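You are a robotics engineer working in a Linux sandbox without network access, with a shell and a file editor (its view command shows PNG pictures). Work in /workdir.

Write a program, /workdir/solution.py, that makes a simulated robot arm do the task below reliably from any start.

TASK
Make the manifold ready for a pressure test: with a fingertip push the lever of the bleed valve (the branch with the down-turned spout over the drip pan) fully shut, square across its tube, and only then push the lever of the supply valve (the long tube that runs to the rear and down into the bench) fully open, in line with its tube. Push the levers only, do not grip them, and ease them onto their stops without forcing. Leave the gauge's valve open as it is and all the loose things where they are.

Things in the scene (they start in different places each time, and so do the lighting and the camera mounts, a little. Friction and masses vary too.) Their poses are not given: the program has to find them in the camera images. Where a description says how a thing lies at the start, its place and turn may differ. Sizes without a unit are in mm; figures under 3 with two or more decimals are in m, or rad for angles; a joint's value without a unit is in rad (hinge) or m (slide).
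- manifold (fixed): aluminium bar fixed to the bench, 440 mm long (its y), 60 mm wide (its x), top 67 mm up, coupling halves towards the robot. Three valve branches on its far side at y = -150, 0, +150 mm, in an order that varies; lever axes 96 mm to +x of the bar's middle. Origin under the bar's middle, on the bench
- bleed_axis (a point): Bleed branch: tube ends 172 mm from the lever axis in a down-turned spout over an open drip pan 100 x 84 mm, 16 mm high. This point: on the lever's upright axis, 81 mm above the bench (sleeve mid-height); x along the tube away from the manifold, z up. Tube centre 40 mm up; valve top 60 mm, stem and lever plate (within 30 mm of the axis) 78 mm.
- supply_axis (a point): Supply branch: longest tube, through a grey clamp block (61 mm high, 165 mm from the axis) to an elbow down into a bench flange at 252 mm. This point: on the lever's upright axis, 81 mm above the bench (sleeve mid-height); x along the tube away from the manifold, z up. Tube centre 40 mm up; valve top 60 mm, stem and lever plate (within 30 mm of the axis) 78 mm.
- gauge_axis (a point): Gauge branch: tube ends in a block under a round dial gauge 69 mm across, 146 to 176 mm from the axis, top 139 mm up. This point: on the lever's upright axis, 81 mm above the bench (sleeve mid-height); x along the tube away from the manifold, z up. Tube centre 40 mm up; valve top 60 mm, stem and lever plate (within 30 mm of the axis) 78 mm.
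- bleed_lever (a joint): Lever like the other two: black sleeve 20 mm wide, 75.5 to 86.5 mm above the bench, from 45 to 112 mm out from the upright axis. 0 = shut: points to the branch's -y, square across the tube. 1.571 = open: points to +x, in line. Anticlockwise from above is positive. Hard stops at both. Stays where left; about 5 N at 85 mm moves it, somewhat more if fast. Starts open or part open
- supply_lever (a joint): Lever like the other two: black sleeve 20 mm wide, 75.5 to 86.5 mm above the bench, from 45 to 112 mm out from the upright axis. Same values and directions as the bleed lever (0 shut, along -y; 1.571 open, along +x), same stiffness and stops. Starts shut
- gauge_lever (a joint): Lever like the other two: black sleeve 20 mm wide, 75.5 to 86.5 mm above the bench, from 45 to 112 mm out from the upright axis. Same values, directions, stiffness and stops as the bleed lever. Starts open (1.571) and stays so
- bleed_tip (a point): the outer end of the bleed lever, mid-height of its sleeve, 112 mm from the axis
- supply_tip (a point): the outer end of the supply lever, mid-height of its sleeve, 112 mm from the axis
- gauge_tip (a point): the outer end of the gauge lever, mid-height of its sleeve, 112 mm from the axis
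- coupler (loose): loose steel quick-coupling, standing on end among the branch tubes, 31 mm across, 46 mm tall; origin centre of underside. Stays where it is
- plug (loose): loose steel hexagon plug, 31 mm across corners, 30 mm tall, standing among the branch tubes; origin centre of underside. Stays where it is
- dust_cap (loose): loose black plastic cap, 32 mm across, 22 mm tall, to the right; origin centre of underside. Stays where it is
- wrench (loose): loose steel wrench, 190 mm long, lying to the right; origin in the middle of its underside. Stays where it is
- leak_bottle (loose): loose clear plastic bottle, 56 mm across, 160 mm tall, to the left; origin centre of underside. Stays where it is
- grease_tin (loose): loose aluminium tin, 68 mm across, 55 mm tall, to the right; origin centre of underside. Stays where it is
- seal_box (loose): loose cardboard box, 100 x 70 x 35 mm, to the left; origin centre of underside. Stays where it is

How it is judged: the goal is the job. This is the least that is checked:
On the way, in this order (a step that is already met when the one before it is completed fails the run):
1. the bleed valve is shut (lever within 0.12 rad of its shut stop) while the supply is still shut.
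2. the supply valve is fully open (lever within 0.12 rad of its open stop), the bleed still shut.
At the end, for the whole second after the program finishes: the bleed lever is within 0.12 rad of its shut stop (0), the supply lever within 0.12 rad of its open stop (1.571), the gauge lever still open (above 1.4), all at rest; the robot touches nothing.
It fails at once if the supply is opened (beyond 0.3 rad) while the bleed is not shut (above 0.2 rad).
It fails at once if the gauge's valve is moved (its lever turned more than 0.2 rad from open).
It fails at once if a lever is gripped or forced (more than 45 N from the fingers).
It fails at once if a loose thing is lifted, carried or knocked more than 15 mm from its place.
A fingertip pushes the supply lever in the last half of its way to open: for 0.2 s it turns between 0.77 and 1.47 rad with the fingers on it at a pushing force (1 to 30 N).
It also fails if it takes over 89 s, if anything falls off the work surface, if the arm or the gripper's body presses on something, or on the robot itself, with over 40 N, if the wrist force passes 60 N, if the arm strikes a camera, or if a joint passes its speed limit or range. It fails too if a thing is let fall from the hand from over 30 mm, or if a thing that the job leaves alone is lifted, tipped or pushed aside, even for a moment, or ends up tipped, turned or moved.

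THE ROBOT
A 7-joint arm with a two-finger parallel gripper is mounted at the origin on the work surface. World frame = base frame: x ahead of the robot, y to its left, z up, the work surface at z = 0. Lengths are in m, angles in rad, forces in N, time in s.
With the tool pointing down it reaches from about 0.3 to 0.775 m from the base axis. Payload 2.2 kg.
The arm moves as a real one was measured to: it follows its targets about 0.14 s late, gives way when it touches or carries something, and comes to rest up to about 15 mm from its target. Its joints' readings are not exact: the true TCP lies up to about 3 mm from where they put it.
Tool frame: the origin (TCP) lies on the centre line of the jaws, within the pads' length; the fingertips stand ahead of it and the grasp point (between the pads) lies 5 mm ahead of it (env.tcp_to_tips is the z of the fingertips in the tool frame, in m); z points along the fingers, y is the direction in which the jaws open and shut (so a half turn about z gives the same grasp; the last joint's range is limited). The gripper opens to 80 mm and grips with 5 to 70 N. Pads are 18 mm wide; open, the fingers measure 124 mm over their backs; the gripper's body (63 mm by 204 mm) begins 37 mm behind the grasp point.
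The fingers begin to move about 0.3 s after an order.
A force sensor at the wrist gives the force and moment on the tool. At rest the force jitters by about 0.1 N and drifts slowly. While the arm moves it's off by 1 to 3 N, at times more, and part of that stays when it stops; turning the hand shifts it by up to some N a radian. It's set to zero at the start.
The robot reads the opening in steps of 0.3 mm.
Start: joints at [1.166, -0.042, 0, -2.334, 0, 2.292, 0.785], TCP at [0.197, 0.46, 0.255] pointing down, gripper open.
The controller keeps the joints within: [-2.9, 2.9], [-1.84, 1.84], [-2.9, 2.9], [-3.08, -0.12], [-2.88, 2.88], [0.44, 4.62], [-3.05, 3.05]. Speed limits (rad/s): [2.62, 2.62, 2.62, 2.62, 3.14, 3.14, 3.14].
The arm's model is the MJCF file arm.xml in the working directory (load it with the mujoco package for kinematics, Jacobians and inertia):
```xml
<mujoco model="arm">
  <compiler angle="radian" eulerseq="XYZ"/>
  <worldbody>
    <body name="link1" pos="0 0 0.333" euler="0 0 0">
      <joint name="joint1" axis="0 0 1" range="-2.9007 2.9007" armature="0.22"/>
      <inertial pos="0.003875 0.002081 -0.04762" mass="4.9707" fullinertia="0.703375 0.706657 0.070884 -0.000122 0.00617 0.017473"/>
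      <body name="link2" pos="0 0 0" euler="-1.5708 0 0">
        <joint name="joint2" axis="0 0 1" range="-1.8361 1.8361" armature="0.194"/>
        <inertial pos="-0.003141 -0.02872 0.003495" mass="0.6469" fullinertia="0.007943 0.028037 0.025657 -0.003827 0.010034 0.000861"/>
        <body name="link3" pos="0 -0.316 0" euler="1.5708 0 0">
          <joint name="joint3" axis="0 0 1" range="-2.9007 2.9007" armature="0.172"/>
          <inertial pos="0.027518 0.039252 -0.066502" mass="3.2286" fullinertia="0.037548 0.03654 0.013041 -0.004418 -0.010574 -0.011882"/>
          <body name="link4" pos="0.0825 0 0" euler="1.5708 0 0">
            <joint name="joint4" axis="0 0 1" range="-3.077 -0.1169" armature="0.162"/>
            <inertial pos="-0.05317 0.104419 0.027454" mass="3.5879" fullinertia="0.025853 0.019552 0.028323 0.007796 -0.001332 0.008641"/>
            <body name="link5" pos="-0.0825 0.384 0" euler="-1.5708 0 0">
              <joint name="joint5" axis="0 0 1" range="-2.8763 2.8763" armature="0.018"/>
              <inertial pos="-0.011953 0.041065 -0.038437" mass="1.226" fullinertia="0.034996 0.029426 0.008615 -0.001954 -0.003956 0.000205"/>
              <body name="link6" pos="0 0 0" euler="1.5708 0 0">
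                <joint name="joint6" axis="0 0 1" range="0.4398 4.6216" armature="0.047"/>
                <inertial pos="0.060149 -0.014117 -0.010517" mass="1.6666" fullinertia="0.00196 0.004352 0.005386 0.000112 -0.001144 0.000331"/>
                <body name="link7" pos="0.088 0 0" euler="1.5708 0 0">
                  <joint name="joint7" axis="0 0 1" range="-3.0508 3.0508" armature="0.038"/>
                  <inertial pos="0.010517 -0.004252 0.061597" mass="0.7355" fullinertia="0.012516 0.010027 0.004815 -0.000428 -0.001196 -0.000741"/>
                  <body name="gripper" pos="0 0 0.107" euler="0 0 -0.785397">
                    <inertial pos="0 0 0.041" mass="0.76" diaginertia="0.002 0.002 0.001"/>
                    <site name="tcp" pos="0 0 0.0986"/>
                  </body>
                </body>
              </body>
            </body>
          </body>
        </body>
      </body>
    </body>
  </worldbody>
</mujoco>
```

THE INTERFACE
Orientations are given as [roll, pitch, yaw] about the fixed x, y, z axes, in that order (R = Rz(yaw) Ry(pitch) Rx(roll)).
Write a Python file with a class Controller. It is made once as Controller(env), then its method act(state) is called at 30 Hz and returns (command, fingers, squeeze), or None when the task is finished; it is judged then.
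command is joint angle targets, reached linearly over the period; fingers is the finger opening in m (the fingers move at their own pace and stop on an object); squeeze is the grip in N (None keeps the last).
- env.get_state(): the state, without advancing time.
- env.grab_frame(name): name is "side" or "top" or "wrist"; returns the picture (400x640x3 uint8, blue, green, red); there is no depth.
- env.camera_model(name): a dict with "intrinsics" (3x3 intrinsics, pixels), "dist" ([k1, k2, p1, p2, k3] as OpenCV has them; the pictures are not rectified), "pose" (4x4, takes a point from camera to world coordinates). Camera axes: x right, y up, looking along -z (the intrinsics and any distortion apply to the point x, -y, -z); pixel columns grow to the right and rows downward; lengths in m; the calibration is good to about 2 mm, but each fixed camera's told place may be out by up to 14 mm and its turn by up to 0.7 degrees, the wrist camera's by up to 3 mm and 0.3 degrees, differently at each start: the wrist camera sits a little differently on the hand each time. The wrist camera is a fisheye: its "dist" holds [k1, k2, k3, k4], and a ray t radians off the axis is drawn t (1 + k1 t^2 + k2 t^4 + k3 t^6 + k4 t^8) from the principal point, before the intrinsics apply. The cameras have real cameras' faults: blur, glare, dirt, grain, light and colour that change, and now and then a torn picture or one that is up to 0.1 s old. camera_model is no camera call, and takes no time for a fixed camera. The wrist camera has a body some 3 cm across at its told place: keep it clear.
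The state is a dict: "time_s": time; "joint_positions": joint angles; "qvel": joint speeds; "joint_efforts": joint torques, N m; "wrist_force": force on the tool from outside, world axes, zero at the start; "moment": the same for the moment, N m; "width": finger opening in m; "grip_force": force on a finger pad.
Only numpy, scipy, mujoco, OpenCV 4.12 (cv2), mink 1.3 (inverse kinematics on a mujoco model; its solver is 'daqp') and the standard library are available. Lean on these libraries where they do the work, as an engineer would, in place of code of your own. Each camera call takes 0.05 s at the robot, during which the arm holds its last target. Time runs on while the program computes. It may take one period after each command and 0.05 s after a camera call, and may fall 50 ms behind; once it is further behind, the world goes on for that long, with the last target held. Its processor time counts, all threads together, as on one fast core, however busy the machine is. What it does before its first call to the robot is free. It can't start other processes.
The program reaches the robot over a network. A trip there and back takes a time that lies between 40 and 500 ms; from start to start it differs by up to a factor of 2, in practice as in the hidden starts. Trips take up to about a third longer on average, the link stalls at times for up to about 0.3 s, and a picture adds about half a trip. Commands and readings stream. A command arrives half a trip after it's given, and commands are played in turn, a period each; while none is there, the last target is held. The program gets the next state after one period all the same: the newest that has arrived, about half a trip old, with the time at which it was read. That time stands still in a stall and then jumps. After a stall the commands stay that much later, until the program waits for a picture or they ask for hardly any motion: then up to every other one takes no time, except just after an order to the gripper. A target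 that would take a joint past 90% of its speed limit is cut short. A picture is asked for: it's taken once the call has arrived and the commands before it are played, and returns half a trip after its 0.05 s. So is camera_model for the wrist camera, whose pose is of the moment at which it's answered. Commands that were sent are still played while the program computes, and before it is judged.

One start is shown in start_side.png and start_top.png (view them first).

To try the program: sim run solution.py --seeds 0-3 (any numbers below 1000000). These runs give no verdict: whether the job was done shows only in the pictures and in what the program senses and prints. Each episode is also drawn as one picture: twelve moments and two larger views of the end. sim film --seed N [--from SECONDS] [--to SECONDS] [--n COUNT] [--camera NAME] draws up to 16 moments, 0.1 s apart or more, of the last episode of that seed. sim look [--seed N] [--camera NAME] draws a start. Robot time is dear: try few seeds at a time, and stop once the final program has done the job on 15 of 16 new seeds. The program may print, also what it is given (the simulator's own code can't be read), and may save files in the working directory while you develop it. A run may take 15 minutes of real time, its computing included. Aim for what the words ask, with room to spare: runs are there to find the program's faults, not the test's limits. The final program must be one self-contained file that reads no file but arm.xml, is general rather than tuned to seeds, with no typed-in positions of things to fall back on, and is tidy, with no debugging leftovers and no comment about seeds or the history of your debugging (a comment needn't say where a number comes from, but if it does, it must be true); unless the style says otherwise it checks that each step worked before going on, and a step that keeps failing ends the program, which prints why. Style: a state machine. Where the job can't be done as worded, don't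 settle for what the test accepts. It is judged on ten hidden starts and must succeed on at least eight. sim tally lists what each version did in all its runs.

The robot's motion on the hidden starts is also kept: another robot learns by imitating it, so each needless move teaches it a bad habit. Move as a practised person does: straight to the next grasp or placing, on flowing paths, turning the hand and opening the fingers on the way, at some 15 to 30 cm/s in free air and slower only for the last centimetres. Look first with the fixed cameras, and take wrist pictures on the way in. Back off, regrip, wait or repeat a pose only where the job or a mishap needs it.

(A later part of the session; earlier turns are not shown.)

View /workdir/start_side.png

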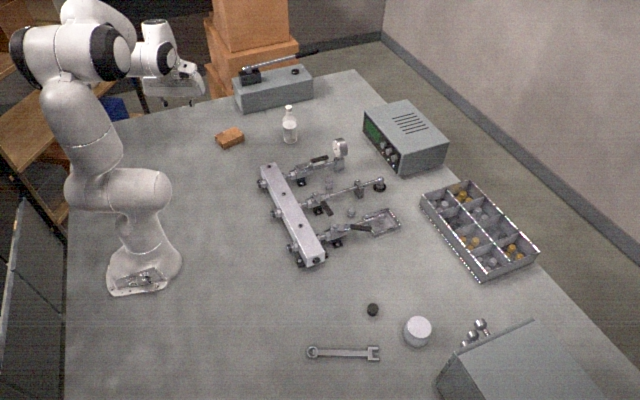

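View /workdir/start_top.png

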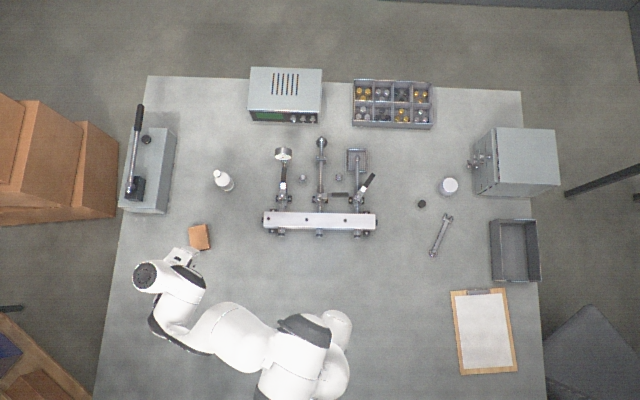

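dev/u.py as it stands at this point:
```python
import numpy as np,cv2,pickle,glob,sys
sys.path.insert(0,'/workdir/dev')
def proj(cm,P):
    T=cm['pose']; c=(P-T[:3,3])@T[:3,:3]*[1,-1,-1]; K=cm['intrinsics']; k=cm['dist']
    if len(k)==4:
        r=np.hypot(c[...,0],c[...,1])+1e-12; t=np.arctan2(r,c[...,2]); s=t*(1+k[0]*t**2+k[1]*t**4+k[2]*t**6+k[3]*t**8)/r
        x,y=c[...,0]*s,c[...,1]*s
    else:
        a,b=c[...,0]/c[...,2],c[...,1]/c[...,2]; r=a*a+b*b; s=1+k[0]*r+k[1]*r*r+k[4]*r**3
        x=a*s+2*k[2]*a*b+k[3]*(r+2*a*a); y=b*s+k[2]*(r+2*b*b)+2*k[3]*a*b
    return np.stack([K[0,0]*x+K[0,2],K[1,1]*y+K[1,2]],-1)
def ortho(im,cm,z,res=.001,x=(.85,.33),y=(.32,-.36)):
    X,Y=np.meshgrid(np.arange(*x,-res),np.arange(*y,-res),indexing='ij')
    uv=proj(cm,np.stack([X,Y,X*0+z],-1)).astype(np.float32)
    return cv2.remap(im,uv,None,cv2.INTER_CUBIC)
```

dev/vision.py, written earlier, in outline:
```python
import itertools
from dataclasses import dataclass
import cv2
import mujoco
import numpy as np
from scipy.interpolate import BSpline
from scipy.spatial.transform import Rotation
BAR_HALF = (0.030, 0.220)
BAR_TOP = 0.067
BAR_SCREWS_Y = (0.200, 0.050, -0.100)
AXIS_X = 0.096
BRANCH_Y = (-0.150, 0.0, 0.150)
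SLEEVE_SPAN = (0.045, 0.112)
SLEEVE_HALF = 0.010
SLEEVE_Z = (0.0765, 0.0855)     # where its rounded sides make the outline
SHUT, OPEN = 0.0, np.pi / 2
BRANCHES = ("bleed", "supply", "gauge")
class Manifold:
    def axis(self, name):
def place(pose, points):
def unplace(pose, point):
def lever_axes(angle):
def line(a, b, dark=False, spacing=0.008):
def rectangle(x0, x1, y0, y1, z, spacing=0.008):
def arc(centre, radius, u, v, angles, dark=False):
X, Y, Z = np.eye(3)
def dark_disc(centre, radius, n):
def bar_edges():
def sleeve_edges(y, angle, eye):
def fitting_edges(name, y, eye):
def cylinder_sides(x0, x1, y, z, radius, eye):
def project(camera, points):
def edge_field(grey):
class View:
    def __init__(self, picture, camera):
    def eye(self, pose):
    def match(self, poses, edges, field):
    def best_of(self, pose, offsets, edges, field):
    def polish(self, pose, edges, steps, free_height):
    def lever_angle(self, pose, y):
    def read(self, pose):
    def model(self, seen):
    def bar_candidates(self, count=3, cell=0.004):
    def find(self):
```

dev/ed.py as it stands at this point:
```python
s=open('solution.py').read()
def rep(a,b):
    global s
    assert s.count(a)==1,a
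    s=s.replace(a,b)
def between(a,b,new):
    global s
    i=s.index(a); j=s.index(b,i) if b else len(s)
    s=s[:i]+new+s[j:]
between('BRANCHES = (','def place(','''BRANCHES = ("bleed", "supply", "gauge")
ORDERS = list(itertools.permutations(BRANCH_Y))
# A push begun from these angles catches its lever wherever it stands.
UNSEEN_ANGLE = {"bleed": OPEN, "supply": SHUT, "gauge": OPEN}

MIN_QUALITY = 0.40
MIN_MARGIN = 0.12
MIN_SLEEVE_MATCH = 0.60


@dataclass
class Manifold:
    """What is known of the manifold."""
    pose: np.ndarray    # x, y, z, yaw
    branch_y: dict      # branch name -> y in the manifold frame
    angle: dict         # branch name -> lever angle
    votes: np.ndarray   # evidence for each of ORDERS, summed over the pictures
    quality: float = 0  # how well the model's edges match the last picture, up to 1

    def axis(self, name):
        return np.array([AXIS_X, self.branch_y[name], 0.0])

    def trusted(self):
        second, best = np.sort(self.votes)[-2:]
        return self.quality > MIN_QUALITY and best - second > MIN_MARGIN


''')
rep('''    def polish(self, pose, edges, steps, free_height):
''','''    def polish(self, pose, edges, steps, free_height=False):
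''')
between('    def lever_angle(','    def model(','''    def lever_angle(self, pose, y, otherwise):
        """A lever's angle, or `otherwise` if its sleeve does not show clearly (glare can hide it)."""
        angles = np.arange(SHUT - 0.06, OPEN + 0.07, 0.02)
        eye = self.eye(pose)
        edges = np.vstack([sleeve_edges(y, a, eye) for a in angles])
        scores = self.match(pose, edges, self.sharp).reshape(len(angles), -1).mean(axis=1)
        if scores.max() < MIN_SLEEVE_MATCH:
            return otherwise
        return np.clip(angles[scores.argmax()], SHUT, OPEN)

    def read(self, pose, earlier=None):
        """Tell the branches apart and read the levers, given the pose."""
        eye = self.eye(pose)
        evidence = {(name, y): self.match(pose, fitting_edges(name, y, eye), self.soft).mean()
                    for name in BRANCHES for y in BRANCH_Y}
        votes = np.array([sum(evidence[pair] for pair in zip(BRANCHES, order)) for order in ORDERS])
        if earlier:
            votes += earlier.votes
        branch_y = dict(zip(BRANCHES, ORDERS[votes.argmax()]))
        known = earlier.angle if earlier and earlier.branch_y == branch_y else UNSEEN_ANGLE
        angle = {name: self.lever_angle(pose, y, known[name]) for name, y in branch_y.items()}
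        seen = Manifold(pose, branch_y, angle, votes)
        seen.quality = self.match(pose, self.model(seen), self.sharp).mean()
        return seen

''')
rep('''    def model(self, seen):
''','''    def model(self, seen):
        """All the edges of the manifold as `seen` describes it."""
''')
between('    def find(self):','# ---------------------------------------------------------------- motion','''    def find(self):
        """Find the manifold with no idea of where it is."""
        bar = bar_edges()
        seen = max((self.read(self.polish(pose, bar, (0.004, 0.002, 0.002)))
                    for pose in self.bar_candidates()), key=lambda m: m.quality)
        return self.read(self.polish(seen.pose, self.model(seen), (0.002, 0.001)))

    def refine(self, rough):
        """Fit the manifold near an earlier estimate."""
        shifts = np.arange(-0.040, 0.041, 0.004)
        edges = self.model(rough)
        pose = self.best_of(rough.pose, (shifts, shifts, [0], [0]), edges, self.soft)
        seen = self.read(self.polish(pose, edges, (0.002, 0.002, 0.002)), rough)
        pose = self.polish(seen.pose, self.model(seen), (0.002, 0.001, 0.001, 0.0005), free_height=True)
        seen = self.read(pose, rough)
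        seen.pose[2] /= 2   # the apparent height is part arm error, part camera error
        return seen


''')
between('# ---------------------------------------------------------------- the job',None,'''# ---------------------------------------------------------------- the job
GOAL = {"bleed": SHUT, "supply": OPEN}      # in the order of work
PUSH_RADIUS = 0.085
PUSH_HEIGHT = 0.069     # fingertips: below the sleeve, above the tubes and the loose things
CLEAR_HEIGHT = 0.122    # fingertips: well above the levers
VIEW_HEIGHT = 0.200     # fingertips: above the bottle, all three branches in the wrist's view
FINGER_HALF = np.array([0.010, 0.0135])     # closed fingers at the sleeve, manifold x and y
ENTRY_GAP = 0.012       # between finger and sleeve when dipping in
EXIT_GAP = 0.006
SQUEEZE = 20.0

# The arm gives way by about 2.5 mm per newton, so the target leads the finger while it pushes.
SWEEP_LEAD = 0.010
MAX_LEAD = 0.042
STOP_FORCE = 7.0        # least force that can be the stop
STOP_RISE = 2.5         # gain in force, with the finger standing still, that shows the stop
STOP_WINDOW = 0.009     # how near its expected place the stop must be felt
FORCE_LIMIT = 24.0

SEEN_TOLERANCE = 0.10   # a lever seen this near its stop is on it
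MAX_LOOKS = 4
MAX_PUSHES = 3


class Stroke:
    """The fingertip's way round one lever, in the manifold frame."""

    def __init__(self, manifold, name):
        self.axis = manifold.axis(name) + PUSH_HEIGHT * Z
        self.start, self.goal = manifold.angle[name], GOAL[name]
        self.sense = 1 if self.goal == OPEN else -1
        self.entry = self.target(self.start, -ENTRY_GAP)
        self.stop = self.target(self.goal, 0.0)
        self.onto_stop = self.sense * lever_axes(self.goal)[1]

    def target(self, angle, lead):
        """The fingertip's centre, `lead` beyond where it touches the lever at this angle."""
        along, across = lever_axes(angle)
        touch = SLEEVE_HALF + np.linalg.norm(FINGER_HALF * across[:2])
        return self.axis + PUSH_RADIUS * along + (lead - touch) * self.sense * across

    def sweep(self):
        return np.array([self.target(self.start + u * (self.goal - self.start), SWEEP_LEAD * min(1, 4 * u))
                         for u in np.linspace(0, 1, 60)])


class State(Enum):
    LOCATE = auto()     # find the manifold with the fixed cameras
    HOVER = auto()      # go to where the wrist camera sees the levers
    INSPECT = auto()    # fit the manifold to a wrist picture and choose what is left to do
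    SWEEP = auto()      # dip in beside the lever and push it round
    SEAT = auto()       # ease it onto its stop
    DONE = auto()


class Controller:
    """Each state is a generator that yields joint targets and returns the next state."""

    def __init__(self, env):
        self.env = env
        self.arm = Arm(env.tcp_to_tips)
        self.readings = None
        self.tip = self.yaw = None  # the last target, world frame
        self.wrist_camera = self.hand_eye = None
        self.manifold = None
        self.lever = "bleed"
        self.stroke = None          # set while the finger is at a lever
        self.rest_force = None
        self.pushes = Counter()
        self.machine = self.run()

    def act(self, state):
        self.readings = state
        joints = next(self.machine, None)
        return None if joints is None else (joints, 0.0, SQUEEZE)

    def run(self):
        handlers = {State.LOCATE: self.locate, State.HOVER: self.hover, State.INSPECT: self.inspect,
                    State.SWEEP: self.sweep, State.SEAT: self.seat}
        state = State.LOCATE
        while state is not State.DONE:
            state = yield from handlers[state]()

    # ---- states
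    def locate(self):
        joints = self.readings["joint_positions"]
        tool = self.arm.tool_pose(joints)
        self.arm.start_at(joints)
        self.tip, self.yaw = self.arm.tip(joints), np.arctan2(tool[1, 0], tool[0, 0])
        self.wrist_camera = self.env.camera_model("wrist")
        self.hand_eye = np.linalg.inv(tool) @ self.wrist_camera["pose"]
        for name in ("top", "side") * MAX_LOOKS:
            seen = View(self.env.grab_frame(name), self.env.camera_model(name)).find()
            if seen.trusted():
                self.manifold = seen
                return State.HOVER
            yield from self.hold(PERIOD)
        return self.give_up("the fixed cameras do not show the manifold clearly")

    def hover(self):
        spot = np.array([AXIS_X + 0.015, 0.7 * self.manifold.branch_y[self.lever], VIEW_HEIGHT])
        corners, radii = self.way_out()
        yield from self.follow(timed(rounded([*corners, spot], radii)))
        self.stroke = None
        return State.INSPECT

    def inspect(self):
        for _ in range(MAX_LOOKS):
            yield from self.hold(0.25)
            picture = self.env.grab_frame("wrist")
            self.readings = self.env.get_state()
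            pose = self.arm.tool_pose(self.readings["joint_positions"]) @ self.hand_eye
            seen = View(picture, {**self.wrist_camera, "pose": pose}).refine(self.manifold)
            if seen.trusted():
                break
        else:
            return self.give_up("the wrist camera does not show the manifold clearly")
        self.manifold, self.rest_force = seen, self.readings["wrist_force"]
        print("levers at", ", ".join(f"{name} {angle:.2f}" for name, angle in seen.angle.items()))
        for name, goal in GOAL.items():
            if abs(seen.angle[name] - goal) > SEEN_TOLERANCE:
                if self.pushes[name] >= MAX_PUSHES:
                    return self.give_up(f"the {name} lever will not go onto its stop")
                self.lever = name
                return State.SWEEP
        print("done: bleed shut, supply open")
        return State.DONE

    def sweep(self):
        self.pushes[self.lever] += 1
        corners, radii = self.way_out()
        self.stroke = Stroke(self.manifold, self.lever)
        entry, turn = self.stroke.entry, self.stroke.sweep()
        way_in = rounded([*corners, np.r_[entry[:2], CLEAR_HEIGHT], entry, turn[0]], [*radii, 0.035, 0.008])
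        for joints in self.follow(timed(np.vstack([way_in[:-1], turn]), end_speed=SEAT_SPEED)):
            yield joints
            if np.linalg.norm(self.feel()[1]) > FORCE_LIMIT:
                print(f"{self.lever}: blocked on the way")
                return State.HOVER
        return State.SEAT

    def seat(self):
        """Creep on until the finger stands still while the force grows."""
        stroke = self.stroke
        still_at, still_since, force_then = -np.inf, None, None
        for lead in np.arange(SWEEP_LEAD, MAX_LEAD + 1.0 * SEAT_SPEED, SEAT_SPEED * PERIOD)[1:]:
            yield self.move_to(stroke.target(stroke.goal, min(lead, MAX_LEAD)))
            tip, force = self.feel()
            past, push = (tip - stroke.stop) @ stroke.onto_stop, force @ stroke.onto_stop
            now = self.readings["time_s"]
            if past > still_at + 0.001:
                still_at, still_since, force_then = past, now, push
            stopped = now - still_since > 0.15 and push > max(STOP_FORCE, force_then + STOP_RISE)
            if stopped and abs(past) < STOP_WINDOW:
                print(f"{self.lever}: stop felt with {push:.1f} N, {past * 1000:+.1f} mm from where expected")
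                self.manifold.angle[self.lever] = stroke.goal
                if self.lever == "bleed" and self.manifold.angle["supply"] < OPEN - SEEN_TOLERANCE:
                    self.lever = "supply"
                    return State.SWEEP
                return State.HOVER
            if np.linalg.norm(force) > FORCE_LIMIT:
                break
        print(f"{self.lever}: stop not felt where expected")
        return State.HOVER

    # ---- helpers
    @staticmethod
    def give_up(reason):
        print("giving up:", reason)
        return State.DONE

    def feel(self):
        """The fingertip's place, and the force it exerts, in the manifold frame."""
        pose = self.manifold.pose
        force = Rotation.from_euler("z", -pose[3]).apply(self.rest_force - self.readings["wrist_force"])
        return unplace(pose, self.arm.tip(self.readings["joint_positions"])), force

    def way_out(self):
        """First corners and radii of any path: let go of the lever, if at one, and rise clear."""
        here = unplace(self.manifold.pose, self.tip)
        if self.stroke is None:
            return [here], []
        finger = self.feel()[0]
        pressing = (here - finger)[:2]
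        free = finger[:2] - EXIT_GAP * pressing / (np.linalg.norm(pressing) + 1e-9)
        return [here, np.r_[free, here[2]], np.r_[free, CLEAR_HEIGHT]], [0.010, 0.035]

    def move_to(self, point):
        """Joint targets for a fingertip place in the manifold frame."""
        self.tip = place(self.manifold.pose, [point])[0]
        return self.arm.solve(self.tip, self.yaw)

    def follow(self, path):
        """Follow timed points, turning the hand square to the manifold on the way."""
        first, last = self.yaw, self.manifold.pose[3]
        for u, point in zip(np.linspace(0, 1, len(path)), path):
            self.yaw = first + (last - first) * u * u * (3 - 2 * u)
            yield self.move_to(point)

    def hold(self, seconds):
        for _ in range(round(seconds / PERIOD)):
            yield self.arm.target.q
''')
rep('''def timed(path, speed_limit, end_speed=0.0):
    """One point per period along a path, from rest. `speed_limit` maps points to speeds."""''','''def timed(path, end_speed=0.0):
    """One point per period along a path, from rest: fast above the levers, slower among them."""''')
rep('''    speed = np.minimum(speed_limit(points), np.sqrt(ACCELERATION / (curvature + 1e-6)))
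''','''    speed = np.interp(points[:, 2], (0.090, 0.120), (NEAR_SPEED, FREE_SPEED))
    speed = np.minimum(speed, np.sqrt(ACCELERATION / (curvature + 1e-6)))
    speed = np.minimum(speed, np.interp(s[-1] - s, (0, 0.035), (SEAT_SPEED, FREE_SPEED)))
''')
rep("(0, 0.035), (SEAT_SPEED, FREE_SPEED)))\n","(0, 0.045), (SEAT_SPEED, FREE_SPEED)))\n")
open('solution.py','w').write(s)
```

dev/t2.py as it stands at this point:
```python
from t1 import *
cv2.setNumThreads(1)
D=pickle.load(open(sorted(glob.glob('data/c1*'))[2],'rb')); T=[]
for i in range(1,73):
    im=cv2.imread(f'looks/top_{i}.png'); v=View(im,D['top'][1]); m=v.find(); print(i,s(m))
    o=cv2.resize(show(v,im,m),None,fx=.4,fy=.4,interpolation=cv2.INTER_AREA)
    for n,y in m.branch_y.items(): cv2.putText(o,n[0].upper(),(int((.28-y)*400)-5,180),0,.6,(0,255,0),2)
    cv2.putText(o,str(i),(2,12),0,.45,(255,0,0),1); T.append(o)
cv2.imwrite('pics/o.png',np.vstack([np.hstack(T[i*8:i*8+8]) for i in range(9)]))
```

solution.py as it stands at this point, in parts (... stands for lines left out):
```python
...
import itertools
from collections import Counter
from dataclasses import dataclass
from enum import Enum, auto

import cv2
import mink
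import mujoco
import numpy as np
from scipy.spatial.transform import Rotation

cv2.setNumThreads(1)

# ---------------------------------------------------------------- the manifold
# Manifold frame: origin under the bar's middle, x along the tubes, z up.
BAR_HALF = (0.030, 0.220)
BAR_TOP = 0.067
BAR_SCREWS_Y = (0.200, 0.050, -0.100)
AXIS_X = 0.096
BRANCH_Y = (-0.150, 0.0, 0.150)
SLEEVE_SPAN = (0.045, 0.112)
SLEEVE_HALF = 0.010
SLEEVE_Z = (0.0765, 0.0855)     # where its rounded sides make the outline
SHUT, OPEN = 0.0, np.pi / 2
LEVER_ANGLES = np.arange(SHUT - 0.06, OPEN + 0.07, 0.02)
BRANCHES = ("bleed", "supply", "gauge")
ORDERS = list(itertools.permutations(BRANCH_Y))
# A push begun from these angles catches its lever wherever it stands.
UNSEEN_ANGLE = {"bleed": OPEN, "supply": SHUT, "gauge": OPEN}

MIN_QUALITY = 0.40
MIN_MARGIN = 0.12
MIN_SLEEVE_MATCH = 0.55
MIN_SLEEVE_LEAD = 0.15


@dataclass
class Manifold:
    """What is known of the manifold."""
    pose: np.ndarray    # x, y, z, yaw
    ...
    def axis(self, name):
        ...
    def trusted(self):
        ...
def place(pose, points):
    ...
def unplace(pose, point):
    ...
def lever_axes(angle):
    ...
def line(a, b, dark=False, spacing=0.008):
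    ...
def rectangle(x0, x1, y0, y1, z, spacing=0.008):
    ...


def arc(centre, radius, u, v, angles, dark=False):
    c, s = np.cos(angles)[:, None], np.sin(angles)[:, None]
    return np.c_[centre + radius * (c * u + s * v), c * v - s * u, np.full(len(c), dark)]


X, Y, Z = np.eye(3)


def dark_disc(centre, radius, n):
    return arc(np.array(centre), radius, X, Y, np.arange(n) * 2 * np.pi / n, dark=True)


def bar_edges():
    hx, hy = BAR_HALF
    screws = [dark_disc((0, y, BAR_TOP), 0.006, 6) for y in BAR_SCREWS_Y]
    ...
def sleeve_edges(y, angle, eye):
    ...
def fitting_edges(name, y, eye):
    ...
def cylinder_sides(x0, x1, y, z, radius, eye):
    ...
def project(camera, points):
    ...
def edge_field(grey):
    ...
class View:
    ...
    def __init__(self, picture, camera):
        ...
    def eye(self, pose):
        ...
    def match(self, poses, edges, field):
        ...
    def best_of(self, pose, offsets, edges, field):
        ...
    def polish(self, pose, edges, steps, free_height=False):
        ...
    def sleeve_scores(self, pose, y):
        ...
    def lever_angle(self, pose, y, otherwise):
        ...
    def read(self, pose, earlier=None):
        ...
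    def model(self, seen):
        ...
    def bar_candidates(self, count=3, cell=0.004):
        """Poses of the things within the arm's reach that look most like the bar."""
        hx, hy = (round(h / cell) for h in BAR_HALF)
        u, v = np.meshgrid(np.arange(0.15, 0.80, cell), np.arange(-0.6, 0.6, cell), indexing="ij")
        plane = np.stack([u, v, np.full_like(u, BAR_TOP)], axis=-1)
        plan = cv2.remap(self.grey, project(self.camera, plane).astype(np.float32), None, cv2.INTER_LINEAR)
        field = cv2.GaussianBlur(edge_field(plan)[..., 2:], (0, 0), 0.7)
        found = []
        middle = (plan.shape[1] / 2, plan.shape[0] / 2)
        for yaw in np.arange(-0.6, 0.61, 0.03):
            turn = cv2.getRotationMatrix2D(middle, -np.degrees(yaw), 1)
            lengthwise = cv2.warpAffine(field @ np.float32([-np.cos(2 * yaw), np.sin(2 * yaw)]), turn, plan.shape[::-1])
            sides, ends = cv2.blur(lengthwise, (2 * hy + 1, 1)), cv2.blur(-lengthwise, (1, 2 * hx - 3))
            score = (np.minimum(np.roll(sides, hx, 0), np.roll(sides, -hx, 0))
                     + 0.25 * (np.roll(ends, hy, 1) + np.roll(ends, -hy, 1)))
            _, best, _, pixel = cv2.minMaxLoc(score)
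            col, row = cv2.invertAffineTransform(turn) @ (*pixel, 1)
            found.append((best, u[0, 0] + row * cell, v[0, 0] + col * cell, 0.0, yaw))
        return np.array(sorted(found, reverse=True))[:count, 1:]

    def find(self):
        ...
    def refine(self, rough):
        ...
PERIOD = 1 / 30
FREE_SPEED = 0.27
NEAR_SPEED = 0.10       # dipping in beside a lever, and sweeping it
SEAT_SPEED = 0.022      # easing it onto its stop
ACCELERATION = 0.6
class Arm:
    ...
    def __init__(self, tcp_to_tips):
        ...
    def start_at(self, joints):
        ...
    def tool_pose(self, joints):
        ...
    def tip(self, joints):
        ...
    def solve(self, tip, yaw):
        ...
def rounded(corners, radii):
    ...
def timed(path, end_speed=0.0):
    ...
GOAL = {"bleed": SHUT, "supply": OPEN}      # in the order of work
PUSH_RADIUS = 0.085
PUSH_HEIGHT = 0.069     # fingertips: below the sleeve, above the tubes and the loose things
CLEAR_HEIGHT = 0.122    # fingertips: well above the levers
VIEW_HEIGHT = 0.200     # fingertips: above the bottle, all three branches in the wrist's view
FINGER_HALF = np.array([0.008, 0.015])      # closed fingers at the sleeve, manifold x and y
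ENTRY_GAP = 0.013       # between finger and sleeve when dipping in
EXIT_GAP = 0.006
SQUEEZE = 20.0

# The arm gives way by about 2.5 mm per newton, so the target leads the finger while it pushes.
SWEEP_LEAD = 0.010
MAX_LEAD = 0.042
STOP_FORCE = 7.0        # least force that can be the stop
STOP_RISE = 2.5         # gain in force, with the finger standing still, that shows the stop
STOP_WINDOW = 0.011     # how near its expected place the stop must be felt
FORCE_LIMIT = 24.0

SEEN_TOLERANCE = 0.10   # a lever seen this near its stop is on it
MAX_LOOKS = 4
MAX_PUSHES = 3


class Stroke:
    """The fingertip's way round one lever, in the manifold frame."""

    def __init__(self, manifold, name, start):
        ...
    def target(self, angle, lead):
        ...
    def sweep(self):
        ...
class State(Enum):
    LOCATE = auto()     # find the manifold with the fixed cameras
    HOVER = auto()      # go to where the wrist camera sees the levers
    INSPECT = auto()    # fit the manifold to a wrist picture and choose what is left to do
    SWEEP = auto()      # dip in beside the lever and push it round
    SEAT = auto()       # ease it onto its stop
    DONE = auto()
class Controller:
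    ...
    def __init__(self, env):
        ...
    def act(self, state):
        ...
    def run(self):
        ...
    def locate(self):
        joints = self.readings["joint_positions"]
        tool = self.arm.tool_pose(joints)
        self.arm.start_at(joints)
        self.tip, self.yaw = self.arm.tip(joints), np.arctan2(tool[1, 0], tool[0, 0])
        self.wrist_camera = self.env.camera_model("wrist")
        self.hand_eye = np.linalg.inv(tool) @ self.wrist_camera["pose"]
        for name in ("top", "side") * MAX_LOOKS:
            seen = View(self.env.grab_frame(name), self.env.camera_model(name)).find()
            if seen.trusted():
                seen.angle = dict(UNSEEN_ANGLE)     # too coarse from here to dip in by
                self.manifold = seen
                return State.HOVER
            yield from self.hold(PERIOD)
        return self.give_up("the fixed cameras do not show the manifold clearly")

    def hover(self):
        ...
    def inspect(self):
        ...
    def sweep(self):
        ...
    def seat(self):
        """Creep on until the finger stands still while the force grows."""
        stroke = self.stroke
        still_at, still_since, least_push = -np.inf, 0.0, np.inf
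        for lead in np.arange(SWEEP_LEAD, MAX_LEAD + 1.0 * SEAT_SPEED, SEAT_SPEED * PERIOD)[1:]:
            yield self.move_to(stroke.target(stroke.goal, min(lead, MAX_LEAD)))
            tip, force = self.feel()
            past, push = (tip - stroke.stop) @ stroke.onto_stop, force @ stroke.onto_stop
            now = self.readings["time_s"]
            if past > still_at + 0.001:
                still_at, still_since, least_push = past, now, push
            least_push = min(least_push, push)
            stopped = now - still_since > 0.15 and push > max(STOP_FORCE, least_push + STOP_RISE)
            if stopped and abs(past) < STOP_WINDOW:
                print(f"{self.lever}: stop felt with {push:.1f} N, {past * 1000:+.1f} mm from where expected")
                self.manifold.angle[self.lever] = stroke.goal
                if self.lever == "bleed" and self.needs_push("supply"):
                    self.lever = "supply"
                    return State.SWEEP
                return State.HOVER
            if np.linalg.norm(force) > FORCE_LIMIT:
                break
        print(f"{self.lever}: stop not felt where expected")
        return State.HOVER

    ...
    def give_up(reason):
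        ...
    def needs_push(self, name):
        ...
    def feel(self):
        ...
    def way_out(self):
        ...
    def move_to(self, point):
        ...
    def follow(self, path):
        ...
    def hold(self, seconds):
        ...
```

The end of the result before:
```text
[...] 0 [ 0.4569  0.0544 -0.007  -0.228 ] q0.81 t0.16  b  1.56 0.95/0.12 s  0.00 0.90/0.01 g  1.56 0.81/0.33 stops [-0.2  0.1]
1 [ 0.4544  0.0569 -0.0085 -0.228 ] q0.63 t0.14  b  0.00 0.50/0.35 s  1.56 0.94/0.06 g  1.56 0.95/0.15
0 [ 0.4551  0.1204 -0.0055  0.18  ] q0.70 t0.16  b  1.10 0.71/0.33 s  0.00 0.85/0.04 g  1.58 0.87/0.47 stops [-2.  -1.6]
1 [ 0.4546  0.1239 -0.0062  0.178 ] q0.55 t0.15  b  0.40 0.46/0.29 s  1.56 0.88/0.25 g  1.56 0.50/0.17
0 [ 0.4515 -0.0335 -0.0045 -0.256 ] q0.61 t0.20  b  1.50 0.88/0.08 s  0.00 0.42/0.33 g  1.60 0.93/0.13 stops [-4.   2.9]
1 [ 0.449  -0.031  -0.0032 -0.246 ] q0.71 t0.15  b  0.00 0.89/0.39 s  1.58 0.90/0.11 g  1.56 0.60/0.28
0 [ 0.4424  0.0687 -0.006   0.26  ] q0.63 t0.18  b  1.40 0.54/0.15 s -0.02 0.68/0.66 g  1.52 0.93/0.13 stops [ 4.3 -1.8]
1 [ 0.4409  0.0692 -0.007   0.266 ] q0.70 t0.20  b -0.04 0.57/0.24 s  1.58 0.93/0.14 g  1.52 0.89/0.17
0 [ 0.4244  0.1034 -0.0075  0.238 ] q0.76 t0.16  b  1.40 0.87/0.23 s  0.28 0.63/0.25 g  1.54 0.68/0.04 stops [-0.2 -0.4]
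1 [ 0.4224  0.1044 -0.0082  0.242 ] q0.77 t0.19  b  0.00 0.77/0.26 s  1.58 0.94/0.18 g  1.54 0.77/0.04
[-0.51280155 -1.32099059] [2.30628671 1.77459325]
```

```bash
cd /workdir; cat > dev/ed4.py <<'E'
exec(open('dev/ed.py').read().split("between('BRANCHES")[0])
rep('MIN_SLEEVE_MATCH = 0.55\n','MIN_SLEEVE_MATCH = 0.70     # a shadow can score nearly this\n')
rep('''                seen.angle = dict(UNSEEN_ANGLE)     # too coarse from here to dip in by
''','''                seen.angle["bleed"] = min(OPEN, seen.angle["bleed"] + COARSE_ANGLE_MARGIN)
''')
rep('''MAX_LOOKS = 4''','''COARSE_ANGLE_MARGIN = 0.18  # allowed for on a lever that only a fixed camera has read
MAX_LOOKS = 4''')
rep('''            lengthwise = cv2.warpAffine(field @ np.float32([-np.cos(2 * yaw), np.sin(2 * yaw)]), turn, plan.shape[::-1])
''','''            lengthwise = field @ np.float32([-np.cos(2 * yaw), np.sin(2 * yaw)])
            lengthwise = cv2.warpAffine(lengthwise, turn, plan.shape[::-1])
''')
rep('''        for lead in np.arange(SWEEP_LEAD, MAX_LEAD + 1.0 * SEAT_SPEED, SEAT_SPEED * PERIOD)[1:]:
            yield self.move_to(stroke.target(stroke.goal, min(lead, MAX_LEAD)))
''','''        for t in np.arange(PERIOD, SEAT_TIMEOUT, PERIOD):
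            yield self.move_to(stroke.target(stroke.goal, min(SWEEP_LEAD + SEAT_SPEED * t, MAX_LEAD)))
''')
rep('MAX_LEAD = 0.042\n','MAX_LEAD = 0.042\nSEAT_TIMEOUT = 2.8\n')
rep('X, Y, Z = np.eye(3)\n\n\n','')
rep('cv2.setNumThreads(1)\n','cv2.setNumThreads(1)\nX, Y, Z = np.eye(3)\n')
open('solution.py','w').write(s)
E
python dev/ed4.py
cat > dev/t6.py <<'E'
from u import *
sys.path.insert(0,'.')
from solution import *
import vision
cam=pickle.load(open(sorted(glob.glob('data/c1*'))[2],'rb'))['top'][1]; Q=[]
for i in range(1,73):
    im=cv2.imread(f'looks/top_{i}.png'); m=View(im,cam).find(); o=vision.View(im,cam).find()
    Q.append([m.trusted(),m.branch_y==o.branch_y,m.angle['bleed']-o.angle['bleed'],m.angle['supply'],m.angle['gauge']])
Q=np.array(Q,float); print(Q.min(0),Q.max(0),(Q[:,2]>.1).sum())
E
OMP_NUM_THREADS=1 python dev/t6.py; sim run solution.py --seeds 100-103
```

```text
[ 1.    1.   -0.08  0.    1.44] [1.         1.         0.57079633 0.08       1.57079633] 13
seed 100: ran (15.49 s, 0.38 s of it while the program computed)
  peaks (forces smoothed over 0.04 s; joint_speed as a share of its limit): {'wrist_N': 13.81, 'joint_speed': 0.3}
  printed:
    levers at bleed 1.28, supply 0.04, gauge 1.56
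    bleed: stop felt with 7.6 N, -1.4 mm from where expected
    supply: stop felt with 9.1 N, -1.1 mm from where expected
    levers at bleed 0.00, supply 1.57, gauge 1.48
    done: bleed shut, supply open
seed 101: ran (16.64 s, 0.33 s of it while the program computed)
  peaks (forces smoothed over 0.04 s; joint_speed as a share of its limit): {'wrist_N': 14.94, 'joint_speed': 0.25}
  printed:
    levers at bleed 1.14, supply 0.02, gauge 1.57
    bleed: stop felt with 7.9 N, -0.7 mm from where expected
    supply: stop felt with 7.6 N, -3.7 mm from where expected
    levers at bleed 0.00, supply 1.56, gauge 1.57
    done: bleed shut, supply open
seed 102: ran (16.86 s, 0.36 s of it while the program computed)
  peaks (forces smoothed over 0.04 s; joint_speed as a share of its limit): {'wrist_N': 15.97, 'joint_speed': 0.28}
  printed:
    levers at bleed 1.52, supply 0.00, gauge 1.57
    bleed: stop felt with 8.7 N, +1.2 mm from where expected
    supply: stop felt with 8.6 N, -4.0 mm from where expected
    levers at bleed 0.00, supply 1.57, gauge 1.57
    done: bleed shut, supply open
seed 103: ran (17.15 s, 0.37 s of it while the program computed)
  peaks (forces smoothed over 0.04 s; joint_speed as a share of its limit): {'wrist_N': 18.07, 'joint_speed': 0.25}
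  printed:
    levers at bleed 1.56, supply 0.02, gauge 1.48
    bleed: stop felt with 9.0 N, -3.4 mm from where expected
    supply: stop felt with 7.5 N, +1.3 mm from where expected
    levers at bleed 0.00, supply 1.57, gauge 1.50
    done: bleed shut, supply open
seed 100 drawn, picture: /workdir/pics/film_20_100.png
seed 101 drawn, picture: /workdir/pics/film_20_101.png
seed 102 drawn, picture: /workdir/pics/film_20_102.png
seed 103 drawn, picture: /workdir/pics/film_20_103.png
4 run
```

View /workdir/pics/film_20_100.png

```bash
cd /workdir; sim run solution.py --seeds 104-109
```

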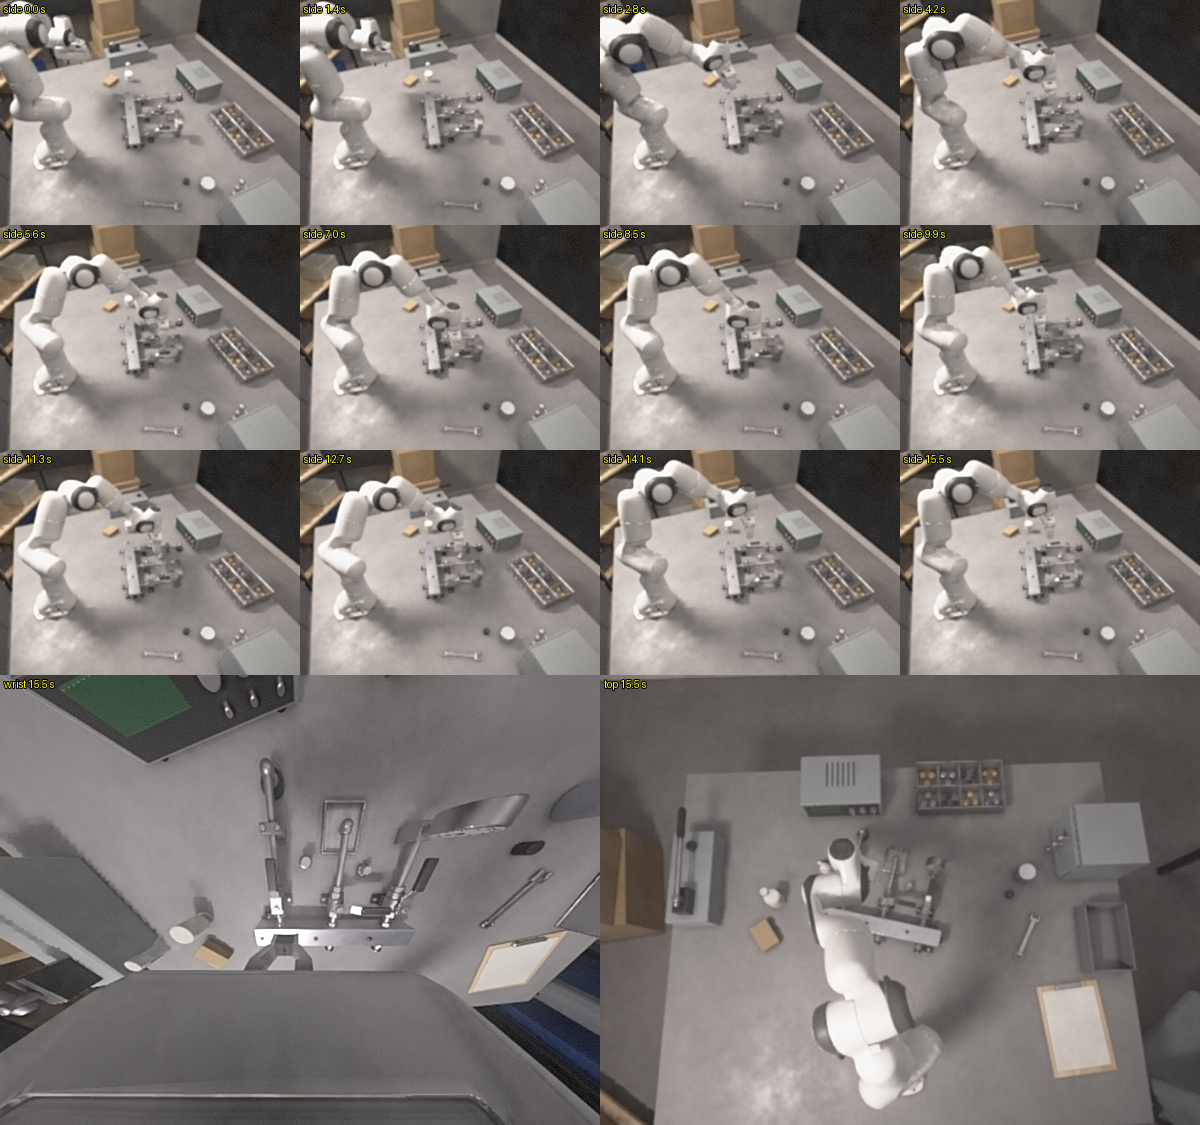

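```text
seed 104: ran (16.31 s, 0.37 s of it while the program computed)
  peaks (forces smoothed over 0.04 s; joint_speed as a share of its limit): {'wrist_N': 15.89, 'joint_speed': 0.29}
  printed:
    levers at bleed 1.10, supply 0.02, gauge 1.54
    bleed: stop felt with 8.6 N, -1.7 mm from where expected
    supply: stop felt with 8.7 N, -4.3 mm from where expected
    levers at bleed 0.00, supply 1.56, gauge 1.57
    done: bleed shut, supply open
seed 105: ran (17.02 s, 0.36 s of it while the program computed)
  peaks (forces smoothed over 0.04 s; joint_speed as a share of its limit): {'wrist_N': 14.51, 'joint_speed': 0.26}
  printed:
    levers at bleed 1.20, supply 0.00, gauge 1.57
    bleed: stop felt with 8.5 N, +1.2 mm from where expected
    supply: stop felt with 7.9 N, -2.9 mm from where expected
    levers at bleed 0.00, supply 1.56, gauge 1.56
    done: bleed shut, supply open
seed 106: ran (17.39 s, 0.35 s of it while the program computed)
  peaks (forces smoothed over 0.04 s; joint_speed as a share of its limit): {'wrist_N': 15.19, 'joint_speed': 0.27}
  printed:
    levers at bleed 1.16, supply 0.02, gauge 1.52
    bleed: stop felt with 8.7 N, +1.6 mm from where expected
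    supply: stop felt with 8.0 N, -4.4 mm from where expected
    levers at bleed 0.00, supply 1.56, gauge 1.54
    done: bleed shut, supply open
seed 107: ran (16.93 s, 0.38 s of it while the program computed)
  peaks (forces smoothed over 0.04 s; joint_speed as a share of its limit): {'wrist_N': 16.0, 'joint_speed': 0.27}
  printed:
    levers at bleed 1.18, supply 0.02, gauge 1.56
    bleed: stop felt with 9.6 N, -0.5 mm from where expected
    supply: stop felt with 7.2 N, +0.3 mm from where expected
    levers at bleed 0.00, supply 1.57, gauge 1.54
    done: bleed shut, supply open
seed 108: ran (16.27 s, 0.4 s of it while the program computed)
  peaks (forces smoothed over 0.04 s; joint_speed as a share of its limit): {'wrist_N': 13.97, 'joint_speed': 0.27}
  printed:
    levers at bleed 1.57, supply 0.00, gauge 1.50
    bleed: stop felt with 9.0 N, -1.1 mm from where expected
    supply: stop felt with 7.2 N, -0.5 mm from where expected
    levers at bleed 0.00, supply 1.57, gauge 1.50
    done: bleed shut, supply open
seed 109: ran (16.91 s, 0.37 s of it while the program computed)
  peaks (forces smoothed over 0.04 s; joint_speed as a share of its limit): {'wrist_N': 15.17, 'joint_speed': 0.28}
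  printed:
    levers at bleed 1.08, supply 0.02, gauge 1.56
    bleed: stop felt with 8.1 N, -0.9 mm from where expected
    supply: stop felt with 7.4 N, +4.8 mm from where expected
    levers at bleed 0.00, supply 1.57, gauge 1.54
    done: bleed shut, supply open
seed 104 drawn, picture: /workdir/pics/film_26_104.png
seed 105 drawn, picture: /workdir/pics/film_26_105.png
seed 106 drawn, picture: /workdir/pics/film_26_106.png
seed 107 drawn, picture: /workdir/pics/film_26_107.png
seed 108 drawn, picture: /workdir/pics/film_26_108.png
seed 109 drawn, picture: /workdir/pics/film_26_109.png
6 run
```

```bash
cd /workdir; sim run solution.py --seeds 110-115; python -c "
import cv2,glob,numpy as np
T=[]
for s in range(100,116):
    im=cv2.imread(glob.glob(f'pics/film_*_{s}.png')[0])[735:985,110:480]; im=cv2.resize(im,None,fx=1.3,fy=1.3,interpolation=cv2.INTER_CUBIC); cv2.putText(im,str(s),(4,20),0,.7,(0,255,255),2); T.append(im)
cv2.imwrite('pics/o.png',np.vstack([np.hstack(T[i*4:i*4+4]) for i in range(4)]))"; sim tally
```

View /workdir/pics/o.png

```text
seed 110: ran (16.46 s, 0.37 s of it while the program computed)
  peaks (forces smoothed over 0.04 s; joint_speed as a share of its limit): {'wrist_N': 15.34, 'joint_speed': 0.29}
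  printed:
    levers at bleed 1.38, supply 0.00, gauge 1.56
    bleed: stop felt with 8.5 N, -1.3 mm from where expected
    supply: stop felt with 9.4 N, -2.5 mm from where expected
    levers at bleed 0.00, supply 1.56, gauge 1.57
    done: bleed shut, supply open
seed 111: ran (16.39 s, 0.38 s of it while the program computed)
  peaks (forces smoothed over 0.04 s; joint_speed as a share of its limit): {'wrist_N': 13.43, 'joint_speed': 0.27}
  printed:
    levers at bleed 1.30, supply 0.00, gauge 1.57
    bleed: stop felt with 8.0 N, +0.9 mm from where expected
    supply: stop felt with 7.4 N, -4.4 mm from where expected
    levers at bleed 0.00, supply 1.56, gauge 1.56
    done: bleed shut, supply open
seed 112: ran (16.32 s, 0.38 s of it while the program computed)
  peaks (forces smoothed over 0.04 s; joint_speed as a share of its limit): {'wrist_N': 15.6, 'joint_speed': 0.26}
  printed:
    levers at bleed 1.56, supply 0.00, gauge 1.56
    bleed: stop felt with 8.2 N, +1.3 mm from where expected
    supply: stop felt with 8.9 N, -1.1 mm from where expected
    levers at bleed 0.00, supply 1.57, gauge 1.56
    done: bleed shut, supply open
seed 113: ran (19.07 s, 0.42 s of it while the program computed)
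  peaks (forces smoothed over 0.04 s; joint_speed as a share of its limit): {'wrist_N': 16.39, 'joint_speed': 0.24}
  printed:
    levers at bleed 1.54, supply 0.02, gauge 1.57
    bleed: stop felt with 10.6 N, +6.6 mm from where expected
    supply: stop felt with 7.3 N, +3.5 mm from where expected
    levers at bleed 0.00, supply 1.57, gauge 1.56
    done: bleed shut, supply open
seed 114: ran (17.1 s, 0.35 s of it while the program computed)
  peaks (forces smoothed over 0.04 s; joint_speed as a share of its limit): {'wrist_N': 14.72, 'joint_speed': 0.27}
  printed:
    levers at bleed 1.56, supply 0.02, gauge 1.54
    bleed: stop felt with 8.4 N, -1.1 mm from where expected
    supply: stop felt with 7.8 N, -1.8 mm from where expected
    levers at bleed 0.00, supply 1.56, gauge 1.52
    done: bleed shut, supply open
seed 115: ran (17.79 s, 0.39 s of it while the program computed)
  peaks (forces smoothed over 0.04 s; joint_speed as a share of its limit): {'wrist_N': 13.8, 'joint_speed': 0.28}
  printed:
    levers at bleed 1.57, supply 0.00, gauge 1.57
    bleed: stop felt with 8.3 N, +4.2 mm from where expected
    supply: stop felt with 8.7 N, +4.1 mm from where expected
    levers at bleed 0.00, supply 1.56, gauge 1.57
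    done: bleed shut, supply open
seed 110 drawn, picture: /workdir/pics/film_32_110.png
seed 111 drawn, picture: /workdir/pics/film_32_111.png
seed 112 drawn, picture: /workdir/pics/film_32_112.png
seed 113 drawn, picture: /workdir/pics/film_32_113.png
seed 114 drawn, picture: /workdir/pics/film_32_114.png
seed 115 drawn, picture: /workdir/pics/film_32_115.png
6 run
version 1, dev/cap0.py: 1 runs, on seeds 1; peak wrist force 0 N, highest fall 0 mm, largest shift of a thing to be left alone 0 mm
version 2, dev/cap1.py: 4 runs, on seeds 6,11-13; peak wrist force 2 N, highest fall 0 mm, largest shift of a thing to be left alone 0 mm
version 3, dev/logged.py: 2 runs, on seeds 1-2; peak wrist force 16 N, highest fall 0 mm, largest shift of a thing to be left alone 0 mm
version 4, dev/logged.py: 4 runs, on seeds 3-6; peak wrist force 17 N, highest fall 0 mm, largest shift of a thing to be left alone 0 mm
version 5, dev/logged.py: 4 runs, on seeds 1,11,48,53; peak wrist force 21 N, highest fall 0 mm, largest shift of a thing to be left alone 0 mm
version 6, dev/miss.py: 1 runs, on seeds 14; peak wrist force 16 N, highest fall 0 mm, largest shift of a thing to be left alone 0 mm
version 7, solution.py as it stands: 16 runs, on seeds 100-115; peak wrist force 18 N, highest fall 0 mm, largest shift of a thing to be left alone 0 mm
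```

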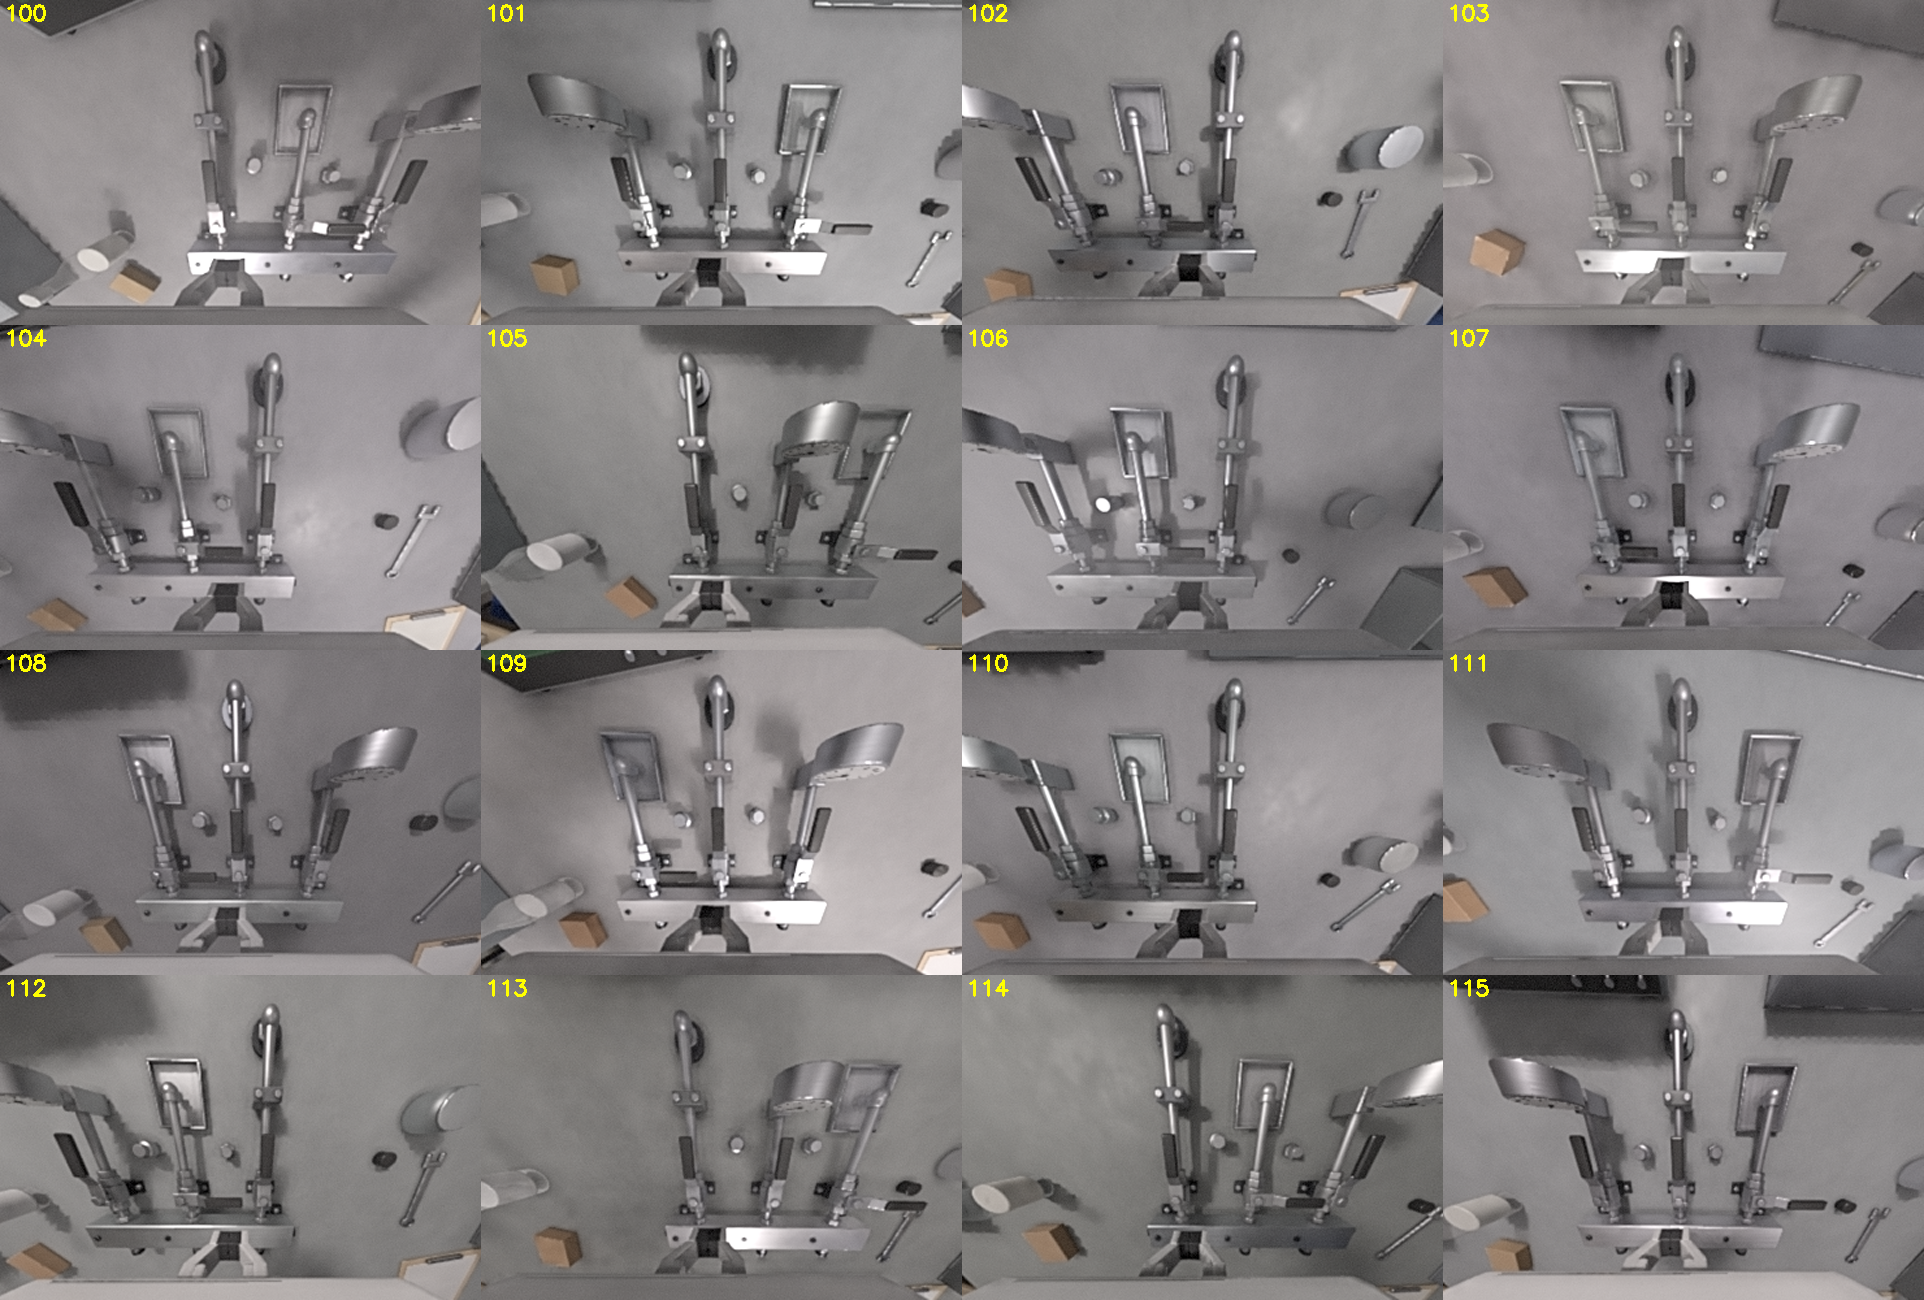

